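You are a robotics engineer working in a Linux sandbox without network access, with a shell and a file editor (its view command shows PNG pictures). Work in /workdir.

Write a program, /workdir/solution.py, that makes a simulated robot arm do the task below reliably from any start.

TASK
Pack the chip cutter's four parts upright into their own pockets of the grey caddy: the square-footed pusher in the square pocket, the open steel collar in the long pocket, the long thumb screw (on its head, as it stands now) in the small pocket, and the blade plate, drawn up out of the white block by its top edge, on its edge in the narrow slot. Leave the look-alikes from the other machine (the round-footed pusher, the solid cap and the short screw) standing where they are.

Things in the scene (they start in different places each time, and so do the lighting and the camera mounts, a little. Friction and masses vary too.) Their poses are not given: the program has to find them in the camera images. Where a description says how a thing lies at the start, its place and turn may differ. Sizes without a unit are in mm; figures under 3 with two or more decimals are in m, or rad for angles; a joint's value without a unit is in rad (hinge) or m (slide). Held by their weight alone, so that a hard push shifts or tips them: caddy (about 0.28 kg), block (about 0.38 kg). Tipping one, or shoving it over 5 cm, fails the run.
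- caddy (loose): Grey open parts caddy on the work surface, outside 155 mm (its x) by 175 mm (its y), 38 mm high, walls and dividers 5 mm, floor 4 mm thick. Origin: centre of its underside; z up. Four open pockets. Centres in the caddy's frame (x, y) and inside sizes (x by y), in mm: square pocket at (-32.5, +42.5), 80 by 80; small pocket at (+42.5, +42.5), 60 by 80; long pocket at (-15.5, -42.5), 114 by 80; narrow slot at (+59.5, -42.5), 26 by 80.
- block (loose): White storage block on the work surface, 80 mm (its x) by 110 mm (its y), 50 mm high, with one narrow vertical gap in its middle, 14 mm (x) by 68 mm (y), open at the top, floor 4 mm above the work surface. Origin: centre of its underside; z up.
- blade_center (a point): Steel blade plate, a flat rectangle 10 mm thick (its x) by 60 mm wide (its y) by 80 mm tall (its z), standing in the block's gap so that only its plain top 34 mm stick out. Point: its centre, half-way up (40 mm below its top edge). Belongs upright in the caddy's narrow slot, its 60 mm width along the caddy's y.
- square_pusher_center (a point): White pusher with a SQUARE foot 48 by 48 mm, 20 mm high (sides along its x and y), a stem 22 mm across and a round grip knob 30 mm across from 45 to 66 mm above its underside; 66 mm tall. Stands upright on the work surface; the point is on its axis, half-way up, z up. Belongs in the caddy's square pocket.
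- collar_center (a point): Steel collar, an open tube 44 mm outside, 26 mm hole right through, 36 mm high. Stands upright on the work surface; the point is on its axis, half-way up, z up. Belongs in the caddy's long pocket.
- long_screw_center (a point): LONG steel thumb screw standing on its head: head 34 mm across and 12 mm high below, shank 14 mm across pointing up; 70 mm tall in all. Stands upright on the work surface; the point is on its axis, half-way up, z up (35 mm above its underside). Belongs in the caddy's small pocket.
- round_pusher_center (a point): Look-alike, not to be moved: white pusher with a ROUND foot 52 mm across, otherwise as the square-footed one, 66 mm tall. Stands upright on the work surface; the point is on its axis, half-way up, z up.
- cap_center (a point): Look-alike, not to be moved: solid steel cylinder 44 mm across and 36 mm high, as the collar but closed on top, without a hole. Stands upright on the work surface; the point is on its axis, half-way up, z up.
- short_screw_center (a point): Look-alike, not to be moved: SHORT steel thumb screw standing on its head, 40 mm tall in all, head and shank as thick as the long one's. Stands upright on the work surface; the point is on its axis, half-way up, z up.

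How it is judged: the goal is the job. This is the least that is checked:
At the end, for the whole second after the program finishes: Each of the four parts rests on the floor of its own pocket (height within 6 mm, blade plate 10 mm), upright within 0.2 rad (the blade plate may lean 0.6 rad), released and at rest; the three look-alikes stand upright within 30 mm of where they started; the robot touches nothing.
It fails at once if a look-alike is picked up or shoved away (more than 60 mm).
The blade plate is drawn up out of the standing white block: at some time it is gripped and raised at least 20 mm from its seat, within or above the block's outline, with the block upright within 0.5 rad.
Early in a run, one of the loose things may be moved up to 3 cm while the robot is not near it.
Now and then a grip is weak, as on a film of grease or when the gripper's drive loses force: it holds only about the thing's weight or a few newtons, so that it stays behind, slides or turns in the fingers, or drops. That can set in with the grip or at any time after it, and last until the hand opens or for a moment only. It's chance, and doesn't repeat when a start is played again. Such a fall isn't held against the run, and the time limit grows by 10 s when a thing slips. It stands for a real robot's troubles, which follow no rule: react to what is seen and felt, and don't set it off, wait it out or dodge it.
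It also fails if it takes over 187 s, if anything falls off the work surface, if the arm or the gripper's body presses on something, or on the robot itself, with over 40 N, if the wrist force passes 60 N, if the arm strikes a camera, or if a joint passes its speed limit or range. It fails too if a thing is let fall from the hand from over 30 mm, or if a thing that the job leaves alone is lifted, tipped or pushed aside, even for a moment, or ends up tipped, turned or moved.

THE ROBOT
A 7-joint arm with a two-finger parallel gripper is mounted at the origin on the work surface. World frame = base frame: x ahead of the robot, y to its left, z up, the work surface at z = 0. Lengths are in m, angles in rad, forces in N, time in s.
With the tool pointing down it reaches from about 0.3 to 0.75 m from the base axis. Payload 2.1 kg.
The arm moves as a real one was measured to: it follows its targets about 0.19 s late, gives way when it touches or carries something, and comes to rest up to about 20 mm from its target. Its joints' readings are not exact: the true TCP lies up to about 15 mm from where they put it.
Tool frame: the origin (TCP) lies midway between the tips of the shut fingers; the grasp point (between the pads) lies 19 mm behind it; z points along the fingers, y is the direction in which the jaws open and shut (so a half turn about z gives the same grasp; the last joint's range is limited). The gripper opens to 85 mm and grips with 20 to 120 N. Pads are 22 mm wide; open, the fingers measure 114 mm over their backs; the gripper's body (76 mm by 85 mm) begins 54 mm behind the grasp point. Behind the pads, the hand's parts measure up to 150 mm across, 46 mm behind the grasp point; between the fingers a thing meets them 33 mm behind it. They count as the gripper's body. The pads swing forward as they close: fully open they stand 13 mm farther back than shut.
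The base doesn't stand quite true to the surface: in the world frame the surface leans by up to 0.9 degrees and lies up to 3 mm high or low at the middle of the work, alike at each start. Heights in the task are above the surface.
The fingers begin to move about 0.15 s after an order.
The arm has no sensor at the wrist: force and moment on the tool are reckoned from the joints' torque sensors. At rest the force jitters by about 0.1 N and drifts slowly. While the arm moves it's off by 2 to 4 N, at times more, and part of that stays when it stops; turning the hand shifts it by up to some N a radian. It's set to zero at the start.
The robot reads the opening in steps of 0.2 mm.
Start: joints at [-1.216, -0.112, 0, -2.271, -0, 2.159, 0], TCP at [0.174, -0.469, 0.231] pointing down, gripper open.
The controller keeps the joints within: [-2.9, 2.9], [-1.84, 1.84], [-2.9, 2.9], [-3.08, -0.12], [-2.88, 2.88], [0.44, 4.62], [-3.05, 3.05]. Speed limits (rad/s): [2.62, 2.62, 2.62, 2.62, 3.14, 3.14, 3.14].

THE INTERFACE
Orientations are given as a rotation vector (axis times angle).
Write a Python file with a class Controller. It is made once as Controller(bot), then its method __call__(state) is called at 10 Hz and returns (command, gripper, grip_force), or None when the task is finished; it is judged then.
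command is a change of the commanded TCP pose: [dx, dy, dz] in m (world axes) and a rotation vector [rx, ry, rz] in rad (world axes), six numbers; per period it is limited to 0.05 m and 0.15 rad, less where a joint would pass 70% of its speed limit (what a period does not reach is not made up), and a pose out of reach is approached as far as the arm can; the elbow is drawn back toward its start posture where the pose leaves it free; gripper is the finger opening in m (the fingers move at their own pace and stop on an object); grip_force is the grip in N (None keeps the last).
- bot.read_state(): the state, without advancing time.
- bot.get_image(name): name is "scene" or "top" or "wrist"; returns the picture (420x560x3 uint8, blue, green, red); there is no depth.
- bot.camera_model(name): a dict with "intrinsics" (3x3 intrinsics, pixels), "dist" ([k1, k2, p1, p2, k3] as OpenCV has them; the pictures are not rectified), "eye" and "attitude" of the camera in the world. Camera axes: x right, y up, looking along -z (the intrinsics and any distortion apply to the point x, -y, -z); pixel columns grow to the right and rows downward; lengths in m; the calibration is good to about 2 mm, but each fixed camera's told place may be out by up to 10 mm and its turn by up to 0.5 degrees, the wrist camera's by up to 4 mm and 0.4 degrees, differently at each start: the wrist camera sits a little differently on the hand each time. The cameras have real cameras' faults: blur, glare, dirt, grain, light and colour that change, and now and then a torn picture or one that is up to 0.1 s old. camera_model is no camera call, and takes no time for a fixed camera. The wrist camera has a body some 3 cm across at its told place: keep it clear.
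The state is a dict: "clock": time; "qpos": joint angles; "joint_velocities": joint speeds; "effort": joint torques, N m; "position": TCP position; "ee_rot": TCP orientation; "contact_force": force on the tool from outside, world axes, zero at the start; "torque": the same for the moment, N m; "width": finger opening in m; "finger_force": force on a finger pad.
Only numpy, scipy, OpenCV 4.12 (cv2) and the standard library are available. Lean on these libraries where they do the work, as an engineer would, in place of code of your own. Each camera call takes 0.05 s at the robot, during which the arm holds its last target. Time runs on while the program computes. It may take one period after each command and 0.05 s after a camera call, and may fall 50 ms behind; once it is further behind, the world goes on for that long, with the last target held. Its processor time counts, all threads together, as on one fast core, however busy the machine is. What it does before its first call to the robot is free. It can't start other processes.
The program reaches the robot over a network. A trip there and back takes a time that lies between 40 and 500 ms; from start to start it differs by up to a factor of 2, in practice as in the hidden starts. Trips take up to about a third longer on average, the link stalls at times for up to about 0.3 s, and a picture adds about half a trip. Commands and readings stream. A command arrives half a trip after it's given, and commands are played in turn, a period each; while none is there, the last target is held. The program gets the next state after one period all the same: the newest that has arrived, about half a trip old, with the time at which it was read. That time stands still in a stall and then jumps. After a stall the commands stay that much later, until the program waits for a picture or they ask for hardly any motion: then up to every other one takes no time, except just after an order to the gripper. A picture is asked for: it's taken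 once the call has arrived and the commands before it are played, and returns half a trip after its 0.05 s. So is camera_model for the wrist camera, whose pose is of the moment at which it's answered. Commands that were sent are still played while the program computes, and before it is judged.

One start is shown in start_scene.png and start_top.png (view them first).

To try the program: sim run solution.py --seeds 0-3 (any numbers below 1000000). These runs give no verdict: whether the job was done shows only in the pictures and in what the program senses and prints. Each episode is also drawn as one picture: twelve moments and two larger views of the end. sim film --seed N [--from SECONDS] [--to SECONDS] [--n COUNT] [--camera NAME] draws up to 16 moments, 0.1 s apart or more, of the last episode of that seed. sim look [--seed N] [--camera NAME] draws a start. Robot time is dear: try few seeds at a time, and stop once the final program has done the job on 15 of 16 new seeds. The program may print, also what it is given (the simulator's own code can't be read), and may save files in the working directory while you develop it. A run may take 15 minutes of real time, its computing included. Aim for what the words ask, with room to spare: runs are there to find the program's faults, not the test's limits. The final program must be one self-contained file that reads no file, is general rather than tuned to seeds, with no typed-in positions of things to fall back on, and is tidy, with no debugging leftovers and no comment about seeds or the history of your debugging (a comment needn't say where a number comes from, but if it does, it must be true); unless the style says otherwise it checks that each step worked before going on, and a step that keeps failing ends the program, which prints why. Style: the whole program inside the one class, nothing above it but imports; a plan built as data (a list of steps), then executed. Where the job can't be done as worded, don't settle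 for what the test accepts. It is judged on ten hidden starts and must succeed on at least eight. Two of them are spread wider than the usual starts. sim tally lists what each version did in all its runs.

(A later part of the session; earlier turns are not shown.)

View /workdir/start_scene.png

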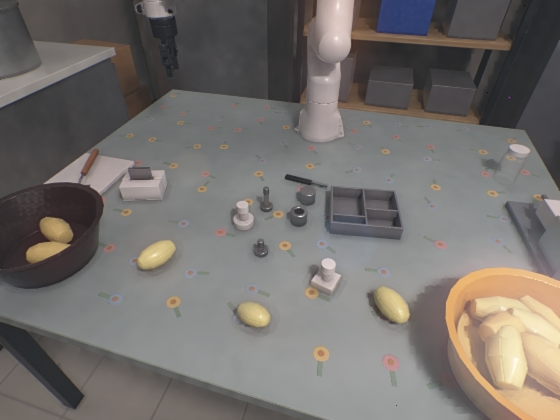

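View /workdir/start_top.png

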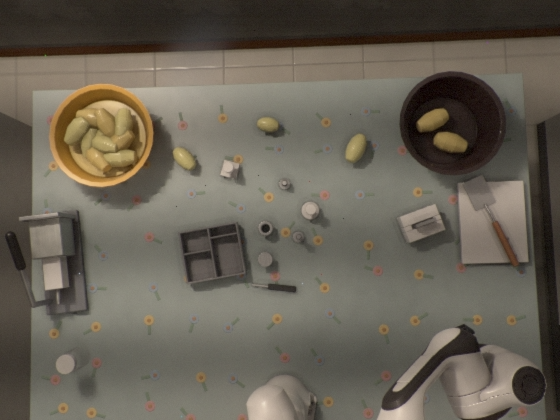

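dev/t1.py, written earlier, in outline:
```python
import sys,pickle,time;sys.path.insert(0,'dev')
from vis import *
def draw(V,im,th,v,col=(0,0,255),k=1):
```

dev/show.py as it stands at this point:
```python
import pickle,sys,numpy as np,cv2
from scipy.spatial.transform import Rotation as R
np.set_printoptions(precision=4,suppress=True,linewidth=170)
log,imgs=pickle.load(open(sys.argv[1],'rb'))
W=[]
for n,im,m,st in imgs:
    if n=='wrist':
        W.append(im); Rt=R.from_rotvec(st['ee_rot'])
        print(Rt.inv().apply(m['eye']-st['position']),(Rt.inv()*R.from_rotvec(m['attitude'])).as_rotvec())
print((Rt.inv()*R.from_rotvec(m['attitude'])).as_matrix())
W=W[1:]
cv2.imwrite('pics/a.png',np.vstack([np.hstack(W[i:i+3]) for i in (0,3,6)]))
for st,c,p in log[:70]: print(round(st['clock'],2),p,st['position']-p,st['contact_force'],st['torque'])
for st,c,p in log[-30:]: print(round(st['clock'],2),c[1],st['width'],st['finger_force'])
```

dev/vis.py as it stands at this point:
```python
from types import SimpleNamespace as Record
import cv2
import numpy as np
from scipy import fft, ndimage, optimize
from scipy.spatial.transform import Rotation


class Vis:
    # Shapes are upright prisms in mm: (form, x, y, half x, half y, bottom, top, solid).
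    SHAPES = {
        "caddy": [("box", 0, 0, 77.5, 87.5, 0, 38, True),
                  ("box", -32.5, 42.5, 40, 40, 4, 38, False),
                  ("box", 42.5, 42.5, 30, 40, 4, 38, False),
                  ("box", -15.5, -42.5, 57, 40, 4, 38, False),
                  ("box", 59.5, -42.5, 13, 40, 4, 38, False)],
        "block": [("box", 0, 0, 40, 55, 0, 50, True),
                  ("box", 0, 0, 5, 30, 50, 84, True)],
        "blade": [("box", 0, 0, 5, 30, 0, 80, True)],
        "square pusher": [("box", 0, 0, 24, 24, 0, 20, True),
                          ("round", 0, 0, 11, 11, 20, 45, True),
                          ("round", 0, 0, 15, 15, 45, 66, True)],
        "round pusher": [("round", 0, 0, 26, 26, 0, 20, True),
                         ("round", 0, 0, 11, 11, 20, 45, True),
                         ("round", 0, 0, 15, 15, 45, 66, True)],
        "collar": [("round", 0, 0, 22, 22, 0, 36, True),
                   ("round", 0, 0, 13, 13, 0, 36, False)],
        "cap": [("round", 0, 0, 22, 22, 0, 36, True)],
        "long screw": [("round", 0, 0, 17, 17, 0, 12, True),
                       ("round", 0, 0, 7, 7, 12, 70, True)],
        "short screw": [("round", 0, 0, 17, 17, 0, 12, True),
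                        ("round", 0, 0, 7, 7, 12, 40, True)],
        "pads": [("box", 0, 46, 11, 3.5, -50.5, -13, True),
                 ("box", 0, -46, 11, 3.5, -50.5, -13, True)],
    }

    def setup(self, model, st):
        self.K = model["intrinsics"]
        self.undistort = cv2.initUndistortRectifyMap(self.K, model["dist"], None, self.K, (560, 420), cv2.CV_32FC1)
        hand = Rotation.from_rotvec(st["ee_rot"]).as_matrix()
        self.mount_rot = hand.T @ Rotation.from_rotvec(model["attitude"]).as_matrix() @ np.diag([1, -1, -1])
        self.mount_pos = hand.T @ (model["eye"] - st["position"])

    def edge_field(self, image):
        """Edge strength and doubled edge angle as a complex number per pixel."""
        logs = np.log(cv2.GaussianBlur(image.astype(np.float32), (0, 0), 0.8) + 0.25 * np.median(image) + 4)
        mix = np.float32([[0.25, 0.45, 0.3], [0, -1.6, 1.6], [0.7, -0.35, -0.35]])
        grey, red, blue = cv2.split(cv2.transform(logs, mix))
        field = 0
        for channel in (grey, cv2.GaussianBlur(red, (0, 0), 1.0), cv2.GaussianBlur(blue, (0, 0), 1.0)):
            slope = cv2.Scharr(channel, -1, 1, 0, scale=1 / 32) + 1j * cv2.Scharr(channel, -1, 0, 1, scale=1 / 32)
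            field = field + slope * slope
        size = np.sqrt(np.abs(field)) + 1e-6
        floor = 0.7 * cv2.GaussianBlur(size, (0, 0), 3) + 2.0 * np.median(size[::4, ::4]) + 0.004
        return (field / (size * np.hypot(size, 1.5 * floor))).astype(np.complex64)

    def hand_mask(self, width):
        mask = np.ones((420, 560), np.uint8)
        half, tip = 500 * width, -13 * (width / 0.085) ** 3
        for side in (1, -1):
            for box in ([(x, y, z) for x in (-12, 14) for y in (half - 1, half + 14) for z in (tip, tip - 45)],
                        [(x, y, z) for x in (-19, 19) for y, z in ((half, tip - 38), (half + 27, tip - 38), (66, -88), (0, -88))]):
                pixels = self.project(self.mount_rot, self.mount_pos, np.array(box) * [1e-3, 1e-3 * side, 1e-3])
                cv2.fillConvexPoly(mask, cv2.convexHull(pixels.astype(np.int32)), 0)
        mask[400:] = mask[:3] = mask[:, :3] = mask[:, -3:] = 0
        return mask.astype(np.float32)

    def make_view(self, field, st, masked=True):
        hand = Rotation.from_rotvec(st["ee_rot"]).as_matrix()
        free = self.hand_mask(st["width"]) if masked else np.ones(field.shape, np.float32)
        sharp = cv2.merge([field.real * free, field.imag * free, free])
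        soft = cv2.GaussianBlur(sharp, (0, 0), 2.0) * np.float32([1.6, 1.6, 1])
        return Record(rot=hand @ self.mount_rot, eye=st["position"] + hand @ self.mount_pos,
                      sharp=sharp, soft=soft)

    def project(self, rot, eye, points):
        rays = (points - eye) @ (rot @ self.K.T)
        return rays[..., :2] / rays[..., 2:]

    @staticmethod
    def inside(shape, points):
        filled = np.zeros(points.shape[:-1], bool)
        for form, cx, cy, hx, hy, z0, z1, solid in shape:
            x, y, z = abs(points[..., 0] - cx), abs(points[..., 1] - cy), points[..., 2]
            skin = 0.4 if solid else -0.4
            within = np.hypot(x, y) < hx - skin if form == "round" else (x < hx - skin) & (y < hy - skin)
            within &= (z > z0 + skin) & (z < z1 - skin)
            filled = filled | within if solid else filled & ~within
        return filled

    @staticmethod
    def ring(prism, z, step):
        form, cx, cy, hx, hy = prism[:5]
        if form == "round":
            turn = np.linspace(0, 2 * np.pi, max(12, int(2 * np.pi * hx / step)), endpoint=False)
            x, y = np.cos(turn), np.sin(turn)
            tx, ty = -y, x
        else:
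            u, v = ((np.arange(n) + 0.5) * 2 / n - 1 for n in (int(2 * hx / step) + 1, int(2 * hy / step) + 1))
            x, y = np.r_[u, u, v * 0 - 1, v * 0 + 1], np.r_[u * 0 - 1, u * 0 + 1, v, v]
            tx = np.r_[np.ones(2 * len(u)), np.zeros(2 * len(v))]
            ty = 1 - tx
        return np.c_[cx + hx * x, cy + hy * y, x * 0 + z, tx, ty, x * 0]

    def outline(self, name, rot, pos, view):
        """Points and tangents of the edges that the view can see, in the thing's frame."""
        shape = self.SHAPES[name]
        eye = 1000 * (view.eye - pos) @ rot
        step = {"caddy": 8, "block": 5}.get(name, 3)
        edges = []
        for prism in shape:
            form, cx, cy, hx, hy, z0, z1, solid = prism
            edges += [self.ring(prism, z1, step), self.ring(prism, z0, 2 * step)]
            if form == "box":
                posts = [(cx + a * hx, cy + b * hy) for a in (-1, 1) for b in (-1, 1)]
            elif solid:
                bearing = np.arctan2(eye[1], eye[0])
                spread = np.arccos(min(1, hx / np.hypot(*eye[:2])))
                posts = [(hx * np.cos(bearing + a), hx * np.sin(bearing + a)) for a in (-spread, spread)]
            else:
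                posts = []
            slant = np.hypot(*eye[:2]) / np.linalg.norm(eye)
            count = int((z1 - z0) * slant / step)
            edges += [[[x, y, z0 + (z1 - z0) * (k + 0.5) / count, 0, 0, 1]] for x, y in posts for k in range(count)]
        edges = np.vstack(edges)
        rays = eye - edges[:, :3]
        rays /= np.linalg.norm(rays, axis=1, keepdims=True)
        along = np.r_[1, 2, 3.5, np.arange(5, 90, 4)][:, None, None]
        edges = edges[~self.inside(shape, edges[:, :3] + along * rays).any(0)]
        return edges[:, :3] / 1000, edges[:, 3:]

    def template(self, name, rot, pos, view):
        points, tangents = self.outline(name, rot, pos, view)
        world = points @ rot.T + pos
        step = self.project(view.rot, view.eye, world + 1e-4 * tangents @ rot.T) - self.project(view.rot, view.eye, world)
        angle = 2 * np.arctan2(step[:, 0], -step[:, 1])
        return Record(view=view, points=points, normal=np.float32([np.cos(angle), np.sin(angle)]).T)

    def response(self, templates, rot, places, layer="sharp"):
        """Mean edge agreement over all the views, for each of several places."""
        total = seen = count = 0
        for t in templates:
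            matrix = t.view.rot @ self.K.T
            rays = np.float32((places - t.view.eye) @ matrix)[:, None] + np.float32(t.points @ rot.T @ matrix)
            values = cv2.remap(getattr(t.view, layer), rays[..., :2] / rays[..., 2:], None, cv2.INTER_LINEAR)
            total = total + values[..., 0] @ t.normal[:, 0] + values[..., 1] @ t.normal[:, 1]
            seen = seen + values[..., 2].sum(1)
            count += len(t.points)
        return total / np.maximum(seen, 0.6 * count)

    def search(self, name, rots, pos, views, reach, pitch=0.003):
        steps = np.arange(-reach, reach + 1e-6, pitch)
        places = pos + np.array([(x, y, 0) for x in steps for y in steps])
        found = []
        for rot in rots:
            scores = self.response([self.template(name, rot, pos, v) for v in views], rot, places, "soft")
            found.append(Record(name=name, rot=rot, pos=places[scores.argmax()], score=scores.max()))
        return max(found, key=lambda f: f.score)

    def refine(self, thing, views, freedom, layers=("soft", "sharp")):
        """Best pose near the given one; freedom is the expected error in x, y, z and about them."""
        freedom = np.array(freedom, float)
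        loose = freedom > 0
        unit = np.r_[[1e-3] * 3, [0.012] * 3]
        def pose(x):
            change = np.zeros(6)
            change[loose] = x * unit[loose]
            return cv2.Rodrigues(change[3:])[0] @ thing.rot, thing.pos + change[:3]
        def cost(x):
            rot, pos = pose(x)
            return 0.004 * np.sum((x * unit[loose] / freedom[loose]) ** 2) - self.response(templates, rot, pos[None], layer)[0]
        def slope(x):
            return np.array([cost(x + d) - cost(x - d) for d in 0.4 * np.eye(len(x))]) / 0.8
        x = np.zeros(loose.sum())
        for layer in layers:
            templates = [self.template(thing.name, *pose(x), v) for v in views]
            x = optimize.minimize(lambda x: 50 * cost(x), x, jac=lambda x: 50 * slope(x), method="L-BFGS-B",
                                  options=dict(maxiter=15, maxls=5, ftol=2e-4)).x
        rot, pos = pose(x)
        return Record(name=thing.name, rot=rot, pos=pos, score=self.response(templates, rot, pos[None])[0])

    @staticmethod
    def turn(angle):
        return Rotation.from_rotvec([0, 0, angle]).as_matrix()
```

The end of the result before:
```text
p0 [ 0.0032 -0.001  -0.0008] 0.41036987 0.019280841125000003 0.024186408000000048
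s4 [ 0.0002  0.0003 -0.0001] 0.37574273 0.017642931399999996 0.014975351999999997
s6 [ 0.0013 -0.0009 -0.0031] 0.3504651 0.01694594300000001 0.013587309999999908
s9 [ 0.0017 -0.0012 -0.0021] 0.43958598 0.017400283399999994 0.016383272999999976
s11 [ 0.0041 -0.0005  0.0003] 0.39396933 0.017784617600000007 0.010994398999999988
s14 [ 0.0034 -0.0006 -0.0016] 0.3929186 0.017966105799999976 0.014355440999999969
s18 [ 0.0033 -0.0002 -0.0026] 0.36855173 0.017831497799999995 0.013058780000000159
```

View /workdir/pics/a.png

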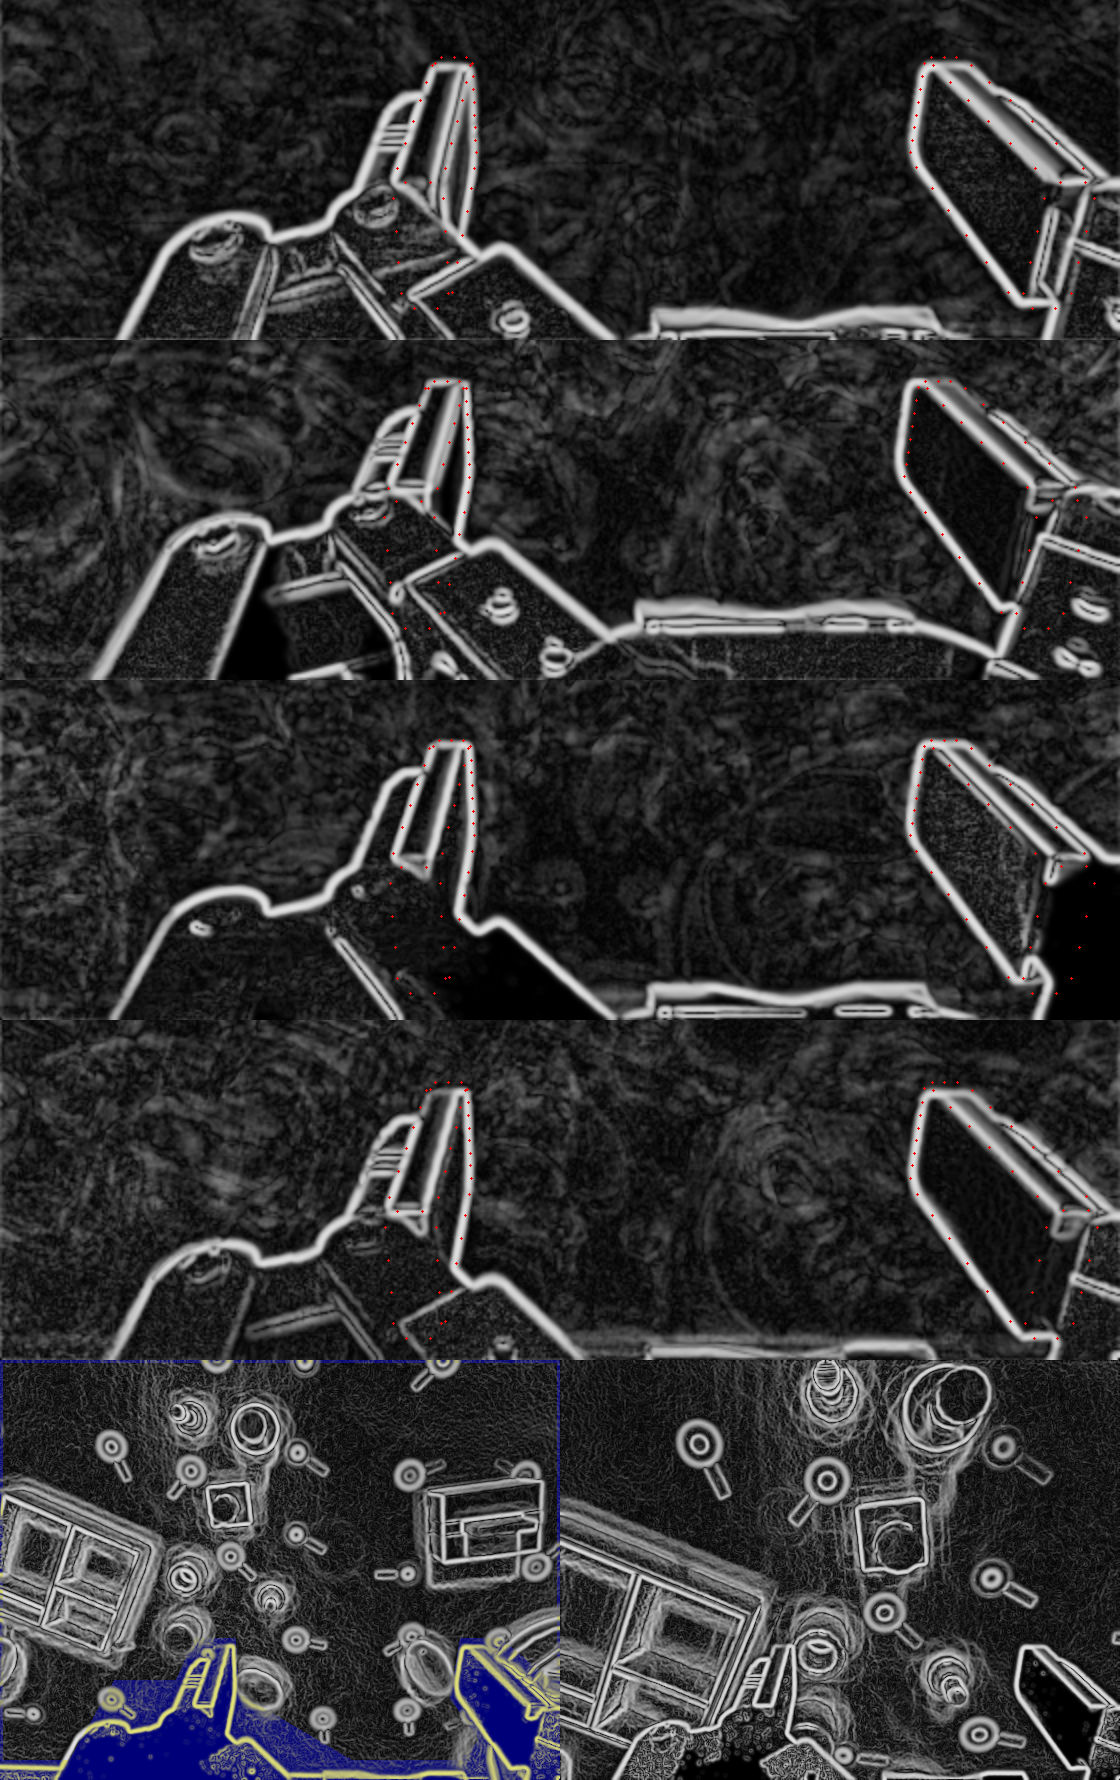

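```bash
cd /workdir; cat > dev/t2.py <<'E'
from t1 import *
D={}
for f in ('p0','s4','s6','s9','s11','s14','s18'):
    V,W=load(f); W=[w for w in W if w[1]['width']>.08]
    F=[V.edge_field(w[0]) for w in W]
    D[f]=V.make_view(np.mean(F,0),dict(ee_rot=np.zeros(3),position=np.zeros(3),width=.085),False)
def segs(hx,y,tip,th,back):
    return np.array([[(-hx+2,-y,tip),(hx-2,-y,tip)],[(hx,-y,tip-2),(hx,-y,tip-30)],[(-hx,-y-1,tip),(-hx,-y-th+1,tip)],[(-hx,y+1,tip),(-hx,y+th-1,tip)],
      [(-hx+2,y,tip),(hx-2,y,tip)],[(hx,y,tip-2),(hx,y,tip-22)],[(-hx,y+th,tip-2),(-hx,y+th,tip-25)],[(-hx,-y-th,tip-2),(-hx,-y-th,tip-25)],[(hx,-y-1,tip-back),(hx,-y-5,tip-back)]])/1000
def tpl(S,v):
    P=np.vstack([np.linspace(a,b,10) for a,b in S]);T=np.repeat(S[:,1]-S[:,0],10,0)
    st=V.project(v.rot,v.eye,P+.01*T)-V.project(v.rot,v.eye,P);a=2*np.arctan2(st[:,0],-st[:,1])
    return Record(view=v,points=P,normal=np.float32([np.cos(a),np.sin(a)]).T)
G=np.array([(x,y,z) for x in np.arange(-8,8.1,.7) for y in np.arange(-6,6.1,.7) for z in np.arange(-8,8,1)])/1000
def fit(par,v,x0=None):
    t=[tpl(segs(*par),v)]
    if x0 is None: x0=G[V.response(t,np.eye(3),G).argmax()]*1000
    r=optimize.minimize(lambda x:-V.response(t,np.eye(3),x[None]/1000)[0],x0,method='Nelder-Mead',options=dict(initial_simplex=x0+np.vstack([np.zeros(3),np.eye(3)*.5]),xatol=.05,fatol=1e-3));return r.x,-r.fun
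par=np.array([10.3,42.5,-13,6.5,37])
X={f:fit(par,v)[0] for f,v in D.items()}
def c(q): return -np.mean([fit([q[0],42.5,-13,q[1],q[2]],v,X[f])[1] for f,v in D.items()])
q=optimize.minimize(c,[10.3,6.5,37],method='Nelder-Mead',options=dict(xatol=.05,fatol=1e-3)).x;print(q)
par=[q[0],42.5,-13,q[1],q[2]];out=[]
for f,v in D.items():
    x,s=fit(par,v);print(f,x,s)
    im=cv2.resize(cv2.cvtColor(np.uint8(np.hypot(v.sharp[...,0],v.sharp[...,1])*255),cv2.COLOR_GRAY2BGR),None,fx=3,fy=3)
    for p in V.project(v.rot,v.eye,tpl(segs(*par),v).points+x/1000): cv2.circle(im,tuple(np.int32(p*3+1.5)),2,(0,0,255),-1)
    out.append(im[790:,450:])
cv2.imwrite('pics/a.png',np.vstack(out[:3]))
# axis check
V,W=load('p0');W=W[5:8]
def flowers(im):
    b,g,r=cv2.split(im.astype(float));m=((r-g)>28)&((g-b)>45)
    n,l,s,c=cv2.connectedComponentsWithStats(np.uint8(m));return c[1:][s[1:,4]>40]
P=[flowers(w[0]) for w in W]
def ground(k,x):
    H=Rotation.from_rotvec(W[k][1]['ee_rot']).as_matrix();e=W[k][1]['position']+H@(V.mount_pos-np.r_[x[:2],0])
    d=np.c_[P[k],np.ones(len(P[k]))]@np.linalg.inv(V.K).T@(H@V.mount_rot).T;return (e+d*((x[2]-e[2])/d[:,2:]))[:,:2]
def res(x):
    o=[]
    for a,b in((0,1),(0,2),(1,2)):
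        A,B=ground(a,x),ground(b,x);A0,B0=ground(a,np.zeros(3)),ground(b,np.zeros(3))
        for i,j in zip(*np.where(np.linalg.norm(A0[:,None]-B0,axis=2)<.02)):o+=list(A[i]-B[j])
    return np.array(o)*1000
r=optimize.least_squares(res,np.zeros(3),x_scale=1e-3,loss='soft_l1');print(r.x*1000,r.fun)
E
OMP_NUM_THREADS=1 python3 dev/t2.py
```

View /workdir/pics/a.png

```text
[10.1369  7.2657 36.2102]
p0 [ 3.5616 -0.9026 -1.5931] 0.7339204549789429
s4 [0.8556 0.4417 3.0922] 0.6490582227706909
s6 [ 1.7254 -0.8661 -3.3986] 0.6831098198890686
s9 [ 1.5991 -1.2594 -1.6329] 0.6897448897361755
s11 [ 4.6317 -0.5311  0.2375] 0.7282375693321228
s14 [ 3.3369 -0.4753 -1.4806] 0.6827242970466614
s18 [ 3.9493 -0.2103 -3.5333] 0.6898612976074219
[-62.0583  20.8957 237.9014] [-0.4302  0.0918 -0.4255  0.3365 -0.2171  0.3205 -0.1594  0.2628 -0.1247  0.2159 -0.1551  0.2495 -0.1849  0.3333 -0.1835  0.2134 -0.1798  0.3003 -0.1988  0.3014 -0.2114
  0.3767 -0.2042  0.3573  0.2453  0.2415  0.1232 -0.0124 -0.0867  0.1608  0.0373 -0.0202  0.242  -0.1232 -0.0491  0.1078 -0.0394  0.0386]
```

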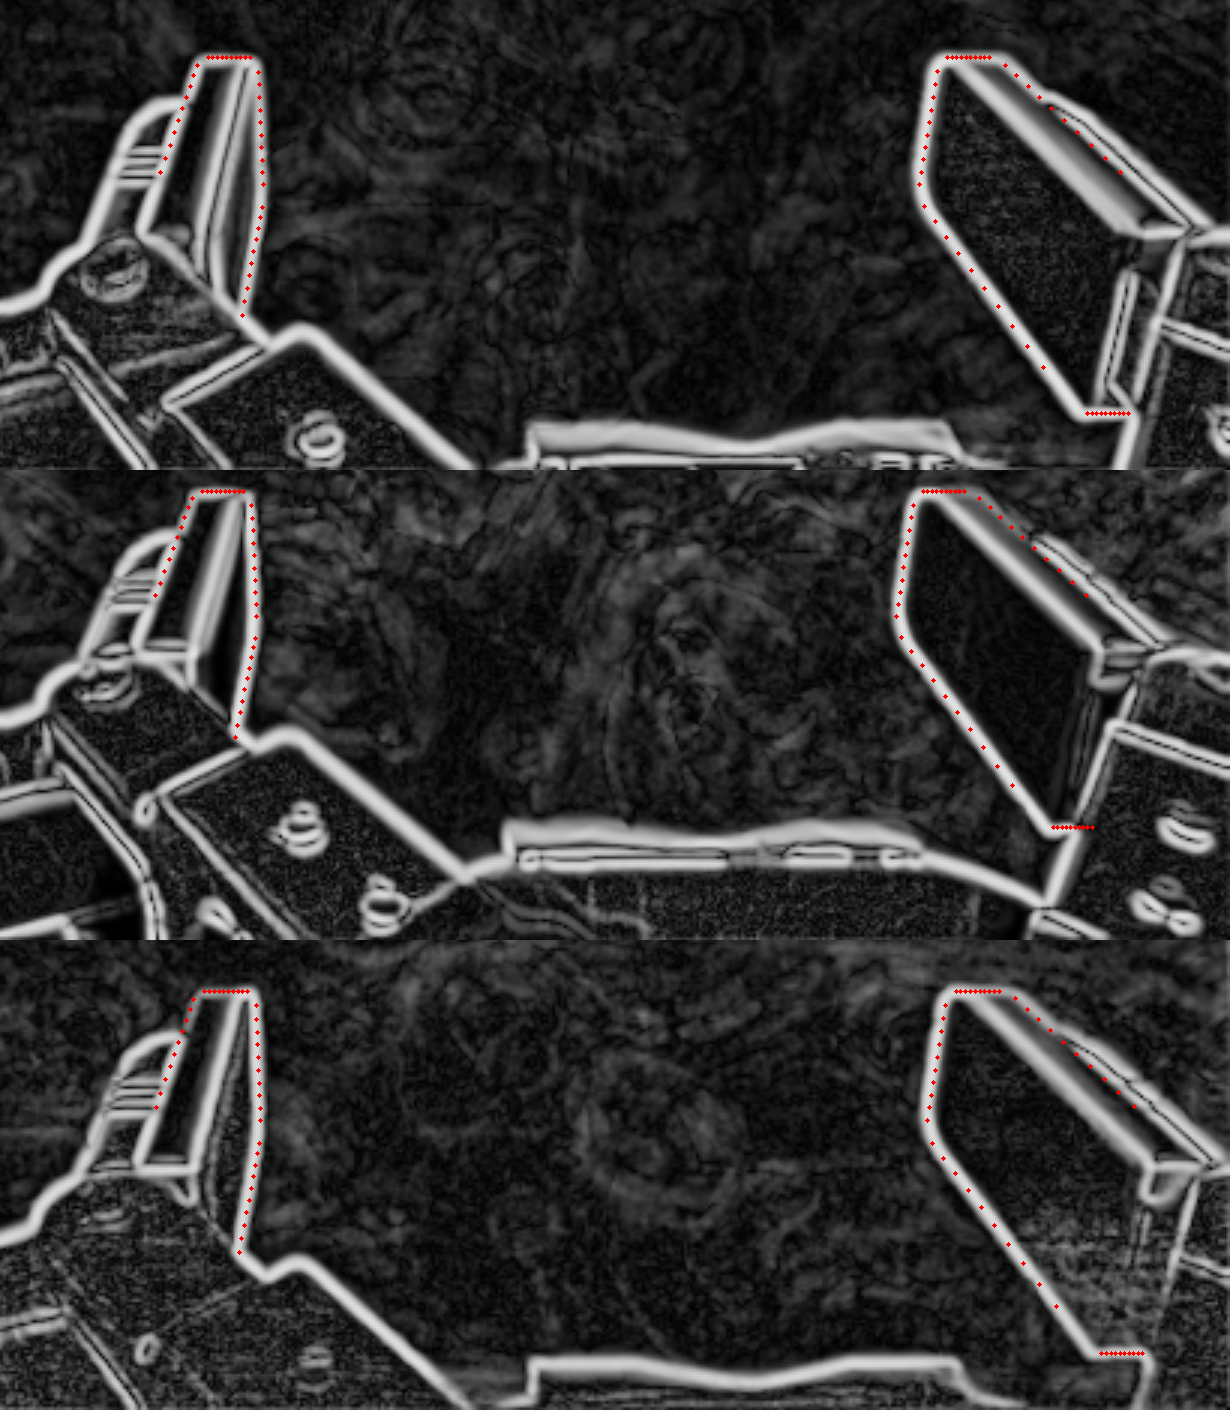

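```bash
cd /workdir; python3 - <<'E'
s=open('dev/vis.py').read()
a=s.index('        "pads": [');b=s.index('    }\n',a)
s=s[:a]+s[b:]
old=s[s.index("    def template("):s.index("    def response(")]
new='''    def template(self, name, rot, pos, view):
        points, tangents = self.outline(name, rot, pos, view)
        world = points @ rot.T + pos
        step = self.project(view.rot, view.eye, world + 1e-4 * tangents @ rot.T) - self.project(view.rot, view.eye, world)
        angle = 2 * np.arctan2(step[:, 0], -step[:, 1])
        return Record(view=view, points=points, normal=np.float32([np.cos(angle), np.sin(angle)]).T)

'''
s=s.replace(old,new)
s=s.replace('''        shape = self.SHAPES[name]
        eye =''','''        if name == "pads":
            starts, ends = np.array(self.PAD_EDGES).transpose(1, 0, 2) / 1000
            return np.vstack(np.linspace(starts, ends, 10)), np.tile(ends - starts, (10, 1)) * 100
        shape = self.SHAPES[name]
        eye =''')
s=s.replace('''    def setup(''','''    # Edges of the open pads that the wrist camera sees against the table, tool frame, mm.
    PAD_EDGES = [((-8, -42.5, -13), (8, -42.5, -13)), ((-8, 42.5, -13), (8, 42.5, -13)),
                 ((10.1, -42.5, -15), (10.1, -42.5, -43)), ((10.1, 42.5, -15), (10.1, 42.5, -35)),
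                 ((-10.1, -43.5, -13), (-10.1, -48.5, -13)), ((-10.1, 43.5, -13), (-10.1, 48.5, -13)),
                 ((-10.1, -49.8, -15), (-10.1, -49.8, -38)), ((-10.1, 49.8, -15), (-10.1, 49.8, -38)),
                 ((10.1, -43.5, -49.2), (10.1, -47.5, -49.2))]
    SYMMETRY = {"caddy": 2 * np.pi, "block": np.pi, "blade": np.pi, "square pusher": np.pi / 2}
    SMALL = ("square pusher", "round pusher", "collar", "cap", "long screw", "short screw")
    MAP_CORNER, MAP_PITCH, MAP_SIZE = np.array([0.24, -0.576]), 0.003, (192, 384)

    def setup(''')
s+='''
    def calibrate(self, fields):
        still = dict(ee_rot=np.zeros(3), position=np.zeros(3), width=0.085)
        view = self.make_view(np.mean(fields, 0), still, masked=False)
        pads = max((self.search("pads", [np.eye(3)], np.array([0, 0, z]), [view], 0.008, 0.0008, "sharp")
                    for z in np.arange(-0.007, 0.0071, 0.001)), key=lambda f: f.score)
        pads = self.refine(pads, [view], [0.02, 0.02, 0.02, 0, 0, 0], ["sharp"])
        self.mount_pos = self.mount_pos - pads.pos
        return pads

    def yaws(self, name, pitch):
        return [self.turn(a) for a in np.arange(0, self.SYMMETRY.get(name, 0.01) - 1e-6, pitch)]

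    def plan_view(self, view, z):
        """The view's edge field carried onto the level plane at height z, and where it is valid."""
        cells = np.c_[np.eye(3)[:, [1, 0]] * self.MAP_PITCH, np.r_[self.MAP_CORNER, z] - view.eye]
        flat = cv2.warpPerspective(view.soft, self.K @ view.rot.T @ cells, self.MAP_SIZE[::-1],
                                   flags=cv2.INTER_LINEAR | cv2.WARP_INVERSE_MAP)
        right = np.arctan2(view.rot[1, 0], view.rot[0, 0])
        return (flat[..., 0] - 1j * flat[..., 1]) * np.complex64(np.exp(2j * right)), flat[..., 2]

    def table_height(self, views):
        """The height at which the views agree best on the table's pattern."""
        heights = np.arange(-0.021, 0.0211, 0.003)
        agreement = []
        for z in heights:
            flats = [self.plan_view(v, z)[0] for v in views]
            agreement.append(sum(np.vdot(a, b).real for a, b in zip(flats, flats[1:])))
        return heights[np.argmax(agreement)]

    def candidates(self, name, views, table, count):
        """Places and turns at which the thing's upward edges fit best, over the whole work area."""
        spectra = {}
        for top in {prism[6] for prism in self.SHAPES[name]}:
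            flats, valid = zip(*(self.plan_view(v, table + top / 1000) for v in views))
            spectra[top] = fft.fft2(sum(flats) / (sum(valid) + 0.7))
        rots = self.yaws(name, 0.07 if name == "caddy" else 0.13)
        scores = []
        for rot in rots:
            product = 0
            for top, spectrum in spectra.items():
                edges = np.vstack([self.ring(p, top, 3) for p in self.SHAPES[name] if p[6] == top])
                cells = np.rint(edges[:, :3] @ rot.T / 1000 / self.MAP_PITCH).astype(int)
                along = edges[:, 3:] @ rot.T
                kernel = np.zeros(self.MAP_SIZE, np.complex64)
                np.add.at(kernel, (cells[:, 0], cells[:, 1]), -(along[:, 0] + 1j * along[:, 1]) ** 2)
                product = product + spectrum * fft.fft2(kernel).conj()
            scores.append(fft.ifft2(product).real)
        best, which = np.max(scores, 0), np.argmax(scores, 0)
        peaks = np.argwhere(best == ndimage.maximum_filter(best, 11))
        peaks = sorted(peaks, key=lambda p: -best[tuple(p)])[:count]
        return [Record(name=name, rot=rots[which[tuple(p)]], score=best[tuple(p)],
                       pos=np.r_[self.MAP_CORNER + p * self.MAP_PITCH, table]) for p in peaks]

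    def seeing(self, views, pos):
        pixels = [self.project(v.rot, v.eye, pos + [0, 0, 0.03]) for v in views]
        return [v for v, (col, row) in zip(views, pixels) if 10 < col < 550 and 0 < row < 390] or views[:1]

    def fit(self, name, rots, pos, views, reach, rise):
        views = self.seeing(views, pos)
        tilt = 0.015 if name == "caddy" else 0
        freedom = [0.02, 0.02, rise, tilt, tilt, 0.3 if name in self.SYMMETRY else 0]
        return self.refine(self.search(name, rots, pos, views, reach), views, freedom)

    def covers(self, thing, pos, margin):
        return np.all(np.abs((pos - thing.pos) @ thing.rot)[:2] < np.array(self.SHAPES[thing.name][0][3:5]) / 1000 + margin)

    def find_all(self, views):
        table = self.table_height(views)
        things = {}
        for name in ("caddy", "block"):
            fits = [self.fit(name, [c.rot, c.rot @ self.turn(np.pi)], c.pos, views, 0.006, 0.01)
                    for c in self.candidates(name, views, table, 4)
                    if not any(self.covers(t, c.pos, 0.02) for t in things.values())]
            things[name] = max(fits, key=lambda f: f.score)
            print(name,[round(float(f.score),2) for f in fits])
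        spots = []
        for name in ("square pusher", "round pusher", "cap", "short screw", "long screw"):
            free = [c.pos for c in self.candidates(name, views, table, 16)
                    if not any(self.covers(t, c.pos, 0.01) for t in things.values())]
            spots += [p for p in free[:6] if all(np.linalg.norm(p - s) > 0.012 for s in spots)]
        fits = [[self.search(n, self.yaws(n, 0.2), p, self.seeing(views, p), 0.009) for p in spots] for n in self.SMALL]
        fits = [[self.fit(f.name, [f.rot], f.pos, views, 0, 0.005) for f in sorted(row, key=lambda f: -f.score)[:5]] for row in fits]
        return table, things, fits
'''
s=s.replace('reach, pitch=0.003):','reach, pitch=0.003, layer="soft"):').replace('rot, places, "soft")','rot, places, layer)')
open('dev/vis.py','w').write(s)
E
cat > dev/t3.py <<'E'
from t1 import *
out=[]
for f in ('p0','s4','s6','s9','s11','s14','s18'):
    V,W=load(f); W=W[1:5] if f=='p0' else W[:4]
    t=time.process_time()
    F=[V.edge_field(w[0]) for w in W];p=V.calibrate(F)
    views=[V.make_view(a,w[1]) for a,w in zip(F,W)]
    table,things,fits=V.find_all(views)
    print(f,p.pos,table,time.process_time()-t,[(t.name,t.pos) for t in things.values()])
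    for row in fits:
        row.sort(key=lambda f:-f.score);print('  %-14s'%row[0].name,' '.join('(%d %d %d) %.2f |'%(*r.pos*1000,r.score) for r in row));things[row[0].name]=row[0]
    ims=[w[0].copy() for w in W]
    for im,v in zip(ims,views):
        for k,th in enumerate(things.values()): draw(V,im,th,v,[(0,0,255),(255,0,0)][k%2])
    out.append(np.hstack(ims[1:3]))
out.append(out[0]*0)
cv2.imwrite('pics/a.png',np.hstack([np.vstack(out[:4]),np.vstack(out[4:])]))
E
OMP_NUM_THREADS=1 python3 dev/t3.py
```

View /workdir/pics/a.png

```text
caddy [0.56, 0.31, 0.2, 0.22]
block [0.26]
p0 [ 0.0036 -0.0009 -0.0015] -0.009000000000000005 1.298286579 [('caddy', array([ 0.4389,  0.2872, -0.0008])), ('block', array([ 0.5907, -0.3228, -0.003 ]))]
  square pusher  (674 -366 -6) 0.29 | (556 67 -5) 0.21 | (450 -41 -15) 0.17 | (583 -45 -4) 0.15 | (357 -407 -15) 0.13 |
  round pusher   (558 66 -22) 0.34 | (672 -366 -8) 0.24 | (441 -38 -1) 0.21 | (581 -49 -13) 0.21 | (357 -407 -17) 0.17 |
  collar         (556 67 -3) 0.58 | (583 -42 -4) 0.34 | (451 -36 -23) 0.32 | (662 -355 -8) 0.22 | (629 102 -9) 0.18 |
  cap            (556 68 -3) 0.53 | (583 -43 -4) 0.48 | (449 -38 -30) 0.43 | (662 -355 -8) 0.26 | (632 104 -14) 0.20 |
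  long screw     (376 -301 -20) 0.36 | (448 -37 -4) 0.33 | (615 24 -14) 0.32 | (492 -401 -14) 0.32 | (504 -23 -14) 0.31 |
  short screw    (448 -37 -5) 0.51 | (376 -301 -22) 0.40 | (615 24 -14) 0.37 | (492 -401 -16) 0.35 | (504 -23 -17) 0.35 |
caddy [0.53, 0.31, 0.19, 0.19]
block [0.52]
s4 [0.0008 0.0005 0.0029] -0.006000000000000005 1.435053604 [('caddy', array([0.6451, 0.2751, 0.0022])), ('block', array([ 0.5373, -0.3731, -0.0067]))]
  square pusher  (547 -46 -9) 0.41 | (450 83 -8) 0.37 | (646 -38 -21) 0.21 | (672 -236 -6) 0.20 | (734 -101 -10) 0.19 |
  round pusher   (450 83 -9) 0.58 | (547 -46 -9) 0.28 | (676 -234 -7) 0.26 | (741 -99 -18) 0.26 | (646 -36 -14) 0.25 |
  collar         (645 -40 -8) 0.53 | (737 -99 -8) 0.40 | (668 -229 -9) 0.26 | (448 82 -4) 0.25 | (777 29 -8) 0.25 |
  cap            (737 -100 -7) 0.54 | (645 -40 -8) 0.49 | (455 86 0) 0.35 | (674 -234 -5) 0.32 | (776 30 -8) 0.29 |
  long screw     (505 253 -12) 0.46 | (621 434 -9) 0.38 | (505 396 -11) 0.36 | (533 21 -9) 0.35 | (693 71 -5) 0.29 |
  short screw    (505 252 -13) 0.53 | (505 396 -11) 0.41 | (621 434 -8) 0.39 | (692 71 -4) 0.37 | (533 22 -6) 0.32 |
caddy [0.54, 0.31, 0.27, 0.26]
block [0.54, 0.25]
s6 [ 0.0018 -0.0009 -0.0032] -0.009000000000000005 1.4048394510000004 [('caddy', array([0.5997, 0.3179, 0.0017])), ('block', array([ 0.4263, -0.3559, -0.0085]))]
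  square pusher  (586 -17 -6) 0.38 | (749 -47 -5) 0.31 | (749 -47 -5) 0.31 | (504 -80 -21) 0.29 | (430 -46 -11) 0.18 |
  round pusher   (748 -47 -4) 0.47 | (748 -47 -4) 0.47 | (505 -79 -21) 0.38 | (426 -49 -4) 0.27 | (731 -255 -6) 0.26 |
  collar         (503 -82 -14) 0.57 | (426 -44 -14) 0.38 | (553 82 -23) 0.29 | (723 -252 -12) 0.23 | (723 -252 -12) 0.23 |
  cap            (425 -44 -14) 0.57 | (503 -82 -15) 0.52 | (551 82 -23) 0.35 | (729 -254 -5) 0.28 | (729 -254 -5) 0.28 |
  long screw     (550 79 -8) 0.44 | (469 45 -9) 0.37 | (505 397 -12) 0.34 | (508 -82 -2) 0.31 | (736 115 -13) 0.30 |
  short screw    (469 44 -9) 0.48 | (551 80 -5) 0.40 | (505 396 -12) 0.39 | (508 -83 -4) 0.36 | (726 279 -8) 0.32 |
caddy [0.5, 0.23, 0.24, 0.24]
block [0.67, 0.29]
s9 [ 0.0016 -0.0012 -0.0017] -0.009000000000000005 1.3260037589999998 [('caddy', array([ 0.5332, -0.3134, -0.0109])), ('block', array([ 0.4561,  0.3413, -0.0036]))]
  square pusher  (527 116 -8) 0.59 | (594 48 -8) 0.34 | (472 -37 -23) 0.28 | (762 276 -8) 0.20 | (733 -268 -8) 0.20 |
  round pusher   (594 49 -7) 0.54 | (526 115 -7) 0.43 | (472 -39 -26) 0.39 | (736 -267 -9) 0.26 | (758 270 -2) 0.24 |
  collar         (470 -37 -13) 0.62 | (667 -56 -10) 0.35 | (671 103 -21) 0.29 | (612 424 -13) 0.24 | (727 -258 -10) 0.22 |
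  cap            (470 -36 -14) 0.58 | (667 -56 -10) 0.49 | (773 280 -1) 0.34 | (735 -264 -9) 0.30 | (757 272 -3) 0.27 |
  long screw     (442 -153 -13) 0.46 | (503 254 -14) 0.43 | (620 436 -12) 0.39 | (475 -35 -1) 0.31 | (504 398 -12) 0.30 |
  short screw    (504 253 -15) 0.49 | (619 434 -9) 0.40 | (469 -37 -4) 0.37 | (676 106 -7) 0.37 | (504 398 -12) 0.35 |
caddy [0.54, 0.31, 0.21, 0.22]
block [0.55]
s11 [ 0.0046 -0.0005  0.0002] -0.009000000000000005 1.3147968810000004 [('caddy', array([0.5733, 0.3157, 0.0014])), ('block', array([ 0.4386, -0.3869, -0.0122]))]
  square pusher  (500 -76 -14) 0.56 | (416 -111 -14) 0.38 | (675 -313 -7) 0.22 | (543 83 -13) 0.22 | (701 243 -7) 0.20 |
  round pusher   (417 -111 -14) 0.56 | (500 -76 -12) 0.41 | (545 81 -19) 0.31 | (619 -13 -20) 0.30 | (681 -310 -9) 0.28 |
  collar         (617 -13 -11) 0.57 | (542 79 -12) 0.41 | (578 -99 -18) 0.29 | (695 237 -7) 0.26 | (671 -306 -13) 0.26 |
  cap            (542 79 -11) 0.62 | (617 -13 -11) 0.53 | (677 -309 -6) 0.32 | (700 239 -5) 0.31 | (421 -107 -3) 0.30 |
  long screw     (577 147 -8) 0.46 | (622 437 -9) 0.36 | (578 -99 -13) 0.34 | (736 117 -14) 0.33 | (506 400 -13) 0.33 |
  short screw    (578 -99 -12) 0.44 | (577 147 -7) 0.39 | (622 437 -9) 0.38 | (737 117 -14) 0.37 | (506 399 -12) 0.37 |
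caddy [0.52, 0.24, 0.22, 0.23]
block [0.63, 0.35]
s14 [ 0.0033 -0.0004 -0.0015] -0.009000000000000005 1.429048559 [('caddy', array([ 0.5791, -0.2324, -0.0099])), ('block', array([ 0.5977,  0.3286, -0.0001]))]
  square pusher  (597 -6 -9) 0.50 | (543 -87 -11) 0.38 | (479 173 -16) 0.28 | (734 220 -10) 0.23 | (741 218 -10) 0.20 |
  round pusher   (543 -86 -12) 0.57 | (477 174 -20) 0.40 | (597 -6 -9) 0.40 | (736 220 -9) 0.27 | (735 220 -9) 0.27 |
  collar         (479 173 -10) 0.62 | (702 -73 -9) 0.42 | (461 42 -20) 0.30 | (739 218 -4) 0.26 | (739 218 -4) 0.26 |
  cap            (703 -73 -9) 0.61 | (479 173 -10) 0.57 | (538 -86 -4) 0.35 | (741 220 -1) 0.32 | (741 220 -1) 0.32 |
  long screw     (504 253 -14) 0.47 | (453 -277 -21) 0.46 | (462 41 -9) 0.45 | (505 397 -15) 0.36 | (425 98 -11) 0.33 |
  short screw    (504 252 -15) 0.53 | (453 -277 -23) 0.51 | (425 98 -10) 0.44 | (504 397 -13) 0.41 | (483 173 -2) 0.36 |
caddy [0.47, 0.2, 0.21, 0.21]
block [0.52, 0.33]
s18 [ 0.004  -0.0002 -0.0035] -0.009000000000000005 1.4738815130000003 [('caddy', array([ 0.6374, -0.1954, -0.0113])), ('block', array([0.5545, 0.3368, 0.0008]))]
  square pusher  (543 25 -11) 0.53 | (452 59 -9) 0.35 | (762 -315 -6) 0.23 | (762 -315 -6) 0.23 | (762 -314 -6) 0.23 |
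  round pusher   (453 59 -9) 0.57 | (542 25 -10) 0.39 | (763 -313 -7) 0.26 | (763 -313 -7) 0.26 | (763 -312 -7) 0.26 |
  collar         (635 -32 -9) 0.48 | (720 -44 -8) 0.30 | (791 52 -8) 0.27 | (754 -307 -4) 0.25 | (754 -307 -4) 0.25 |
  cap            (719 -43 -7) 0.42 | (634 -32 -9) 0.42 | (458 61 -3) 0.35 | (791 54 -7) 0.32 | (762 -311 -3) 0.29 |
  long screw     (453 -275 -20) 0.45 | (505 254 -14) 0.43 | (474 -121 -22) 0.42 | (622 435 -11) 0.38 | (736 114 -14) 0.33 |
  short screw    (505 253 -15) 0.51 | (453 -276 -23) 0.50 | (621 434 -9) 0.38 | (735 115 -14) 0.36 | (669 79 -6) 0.36 |
```

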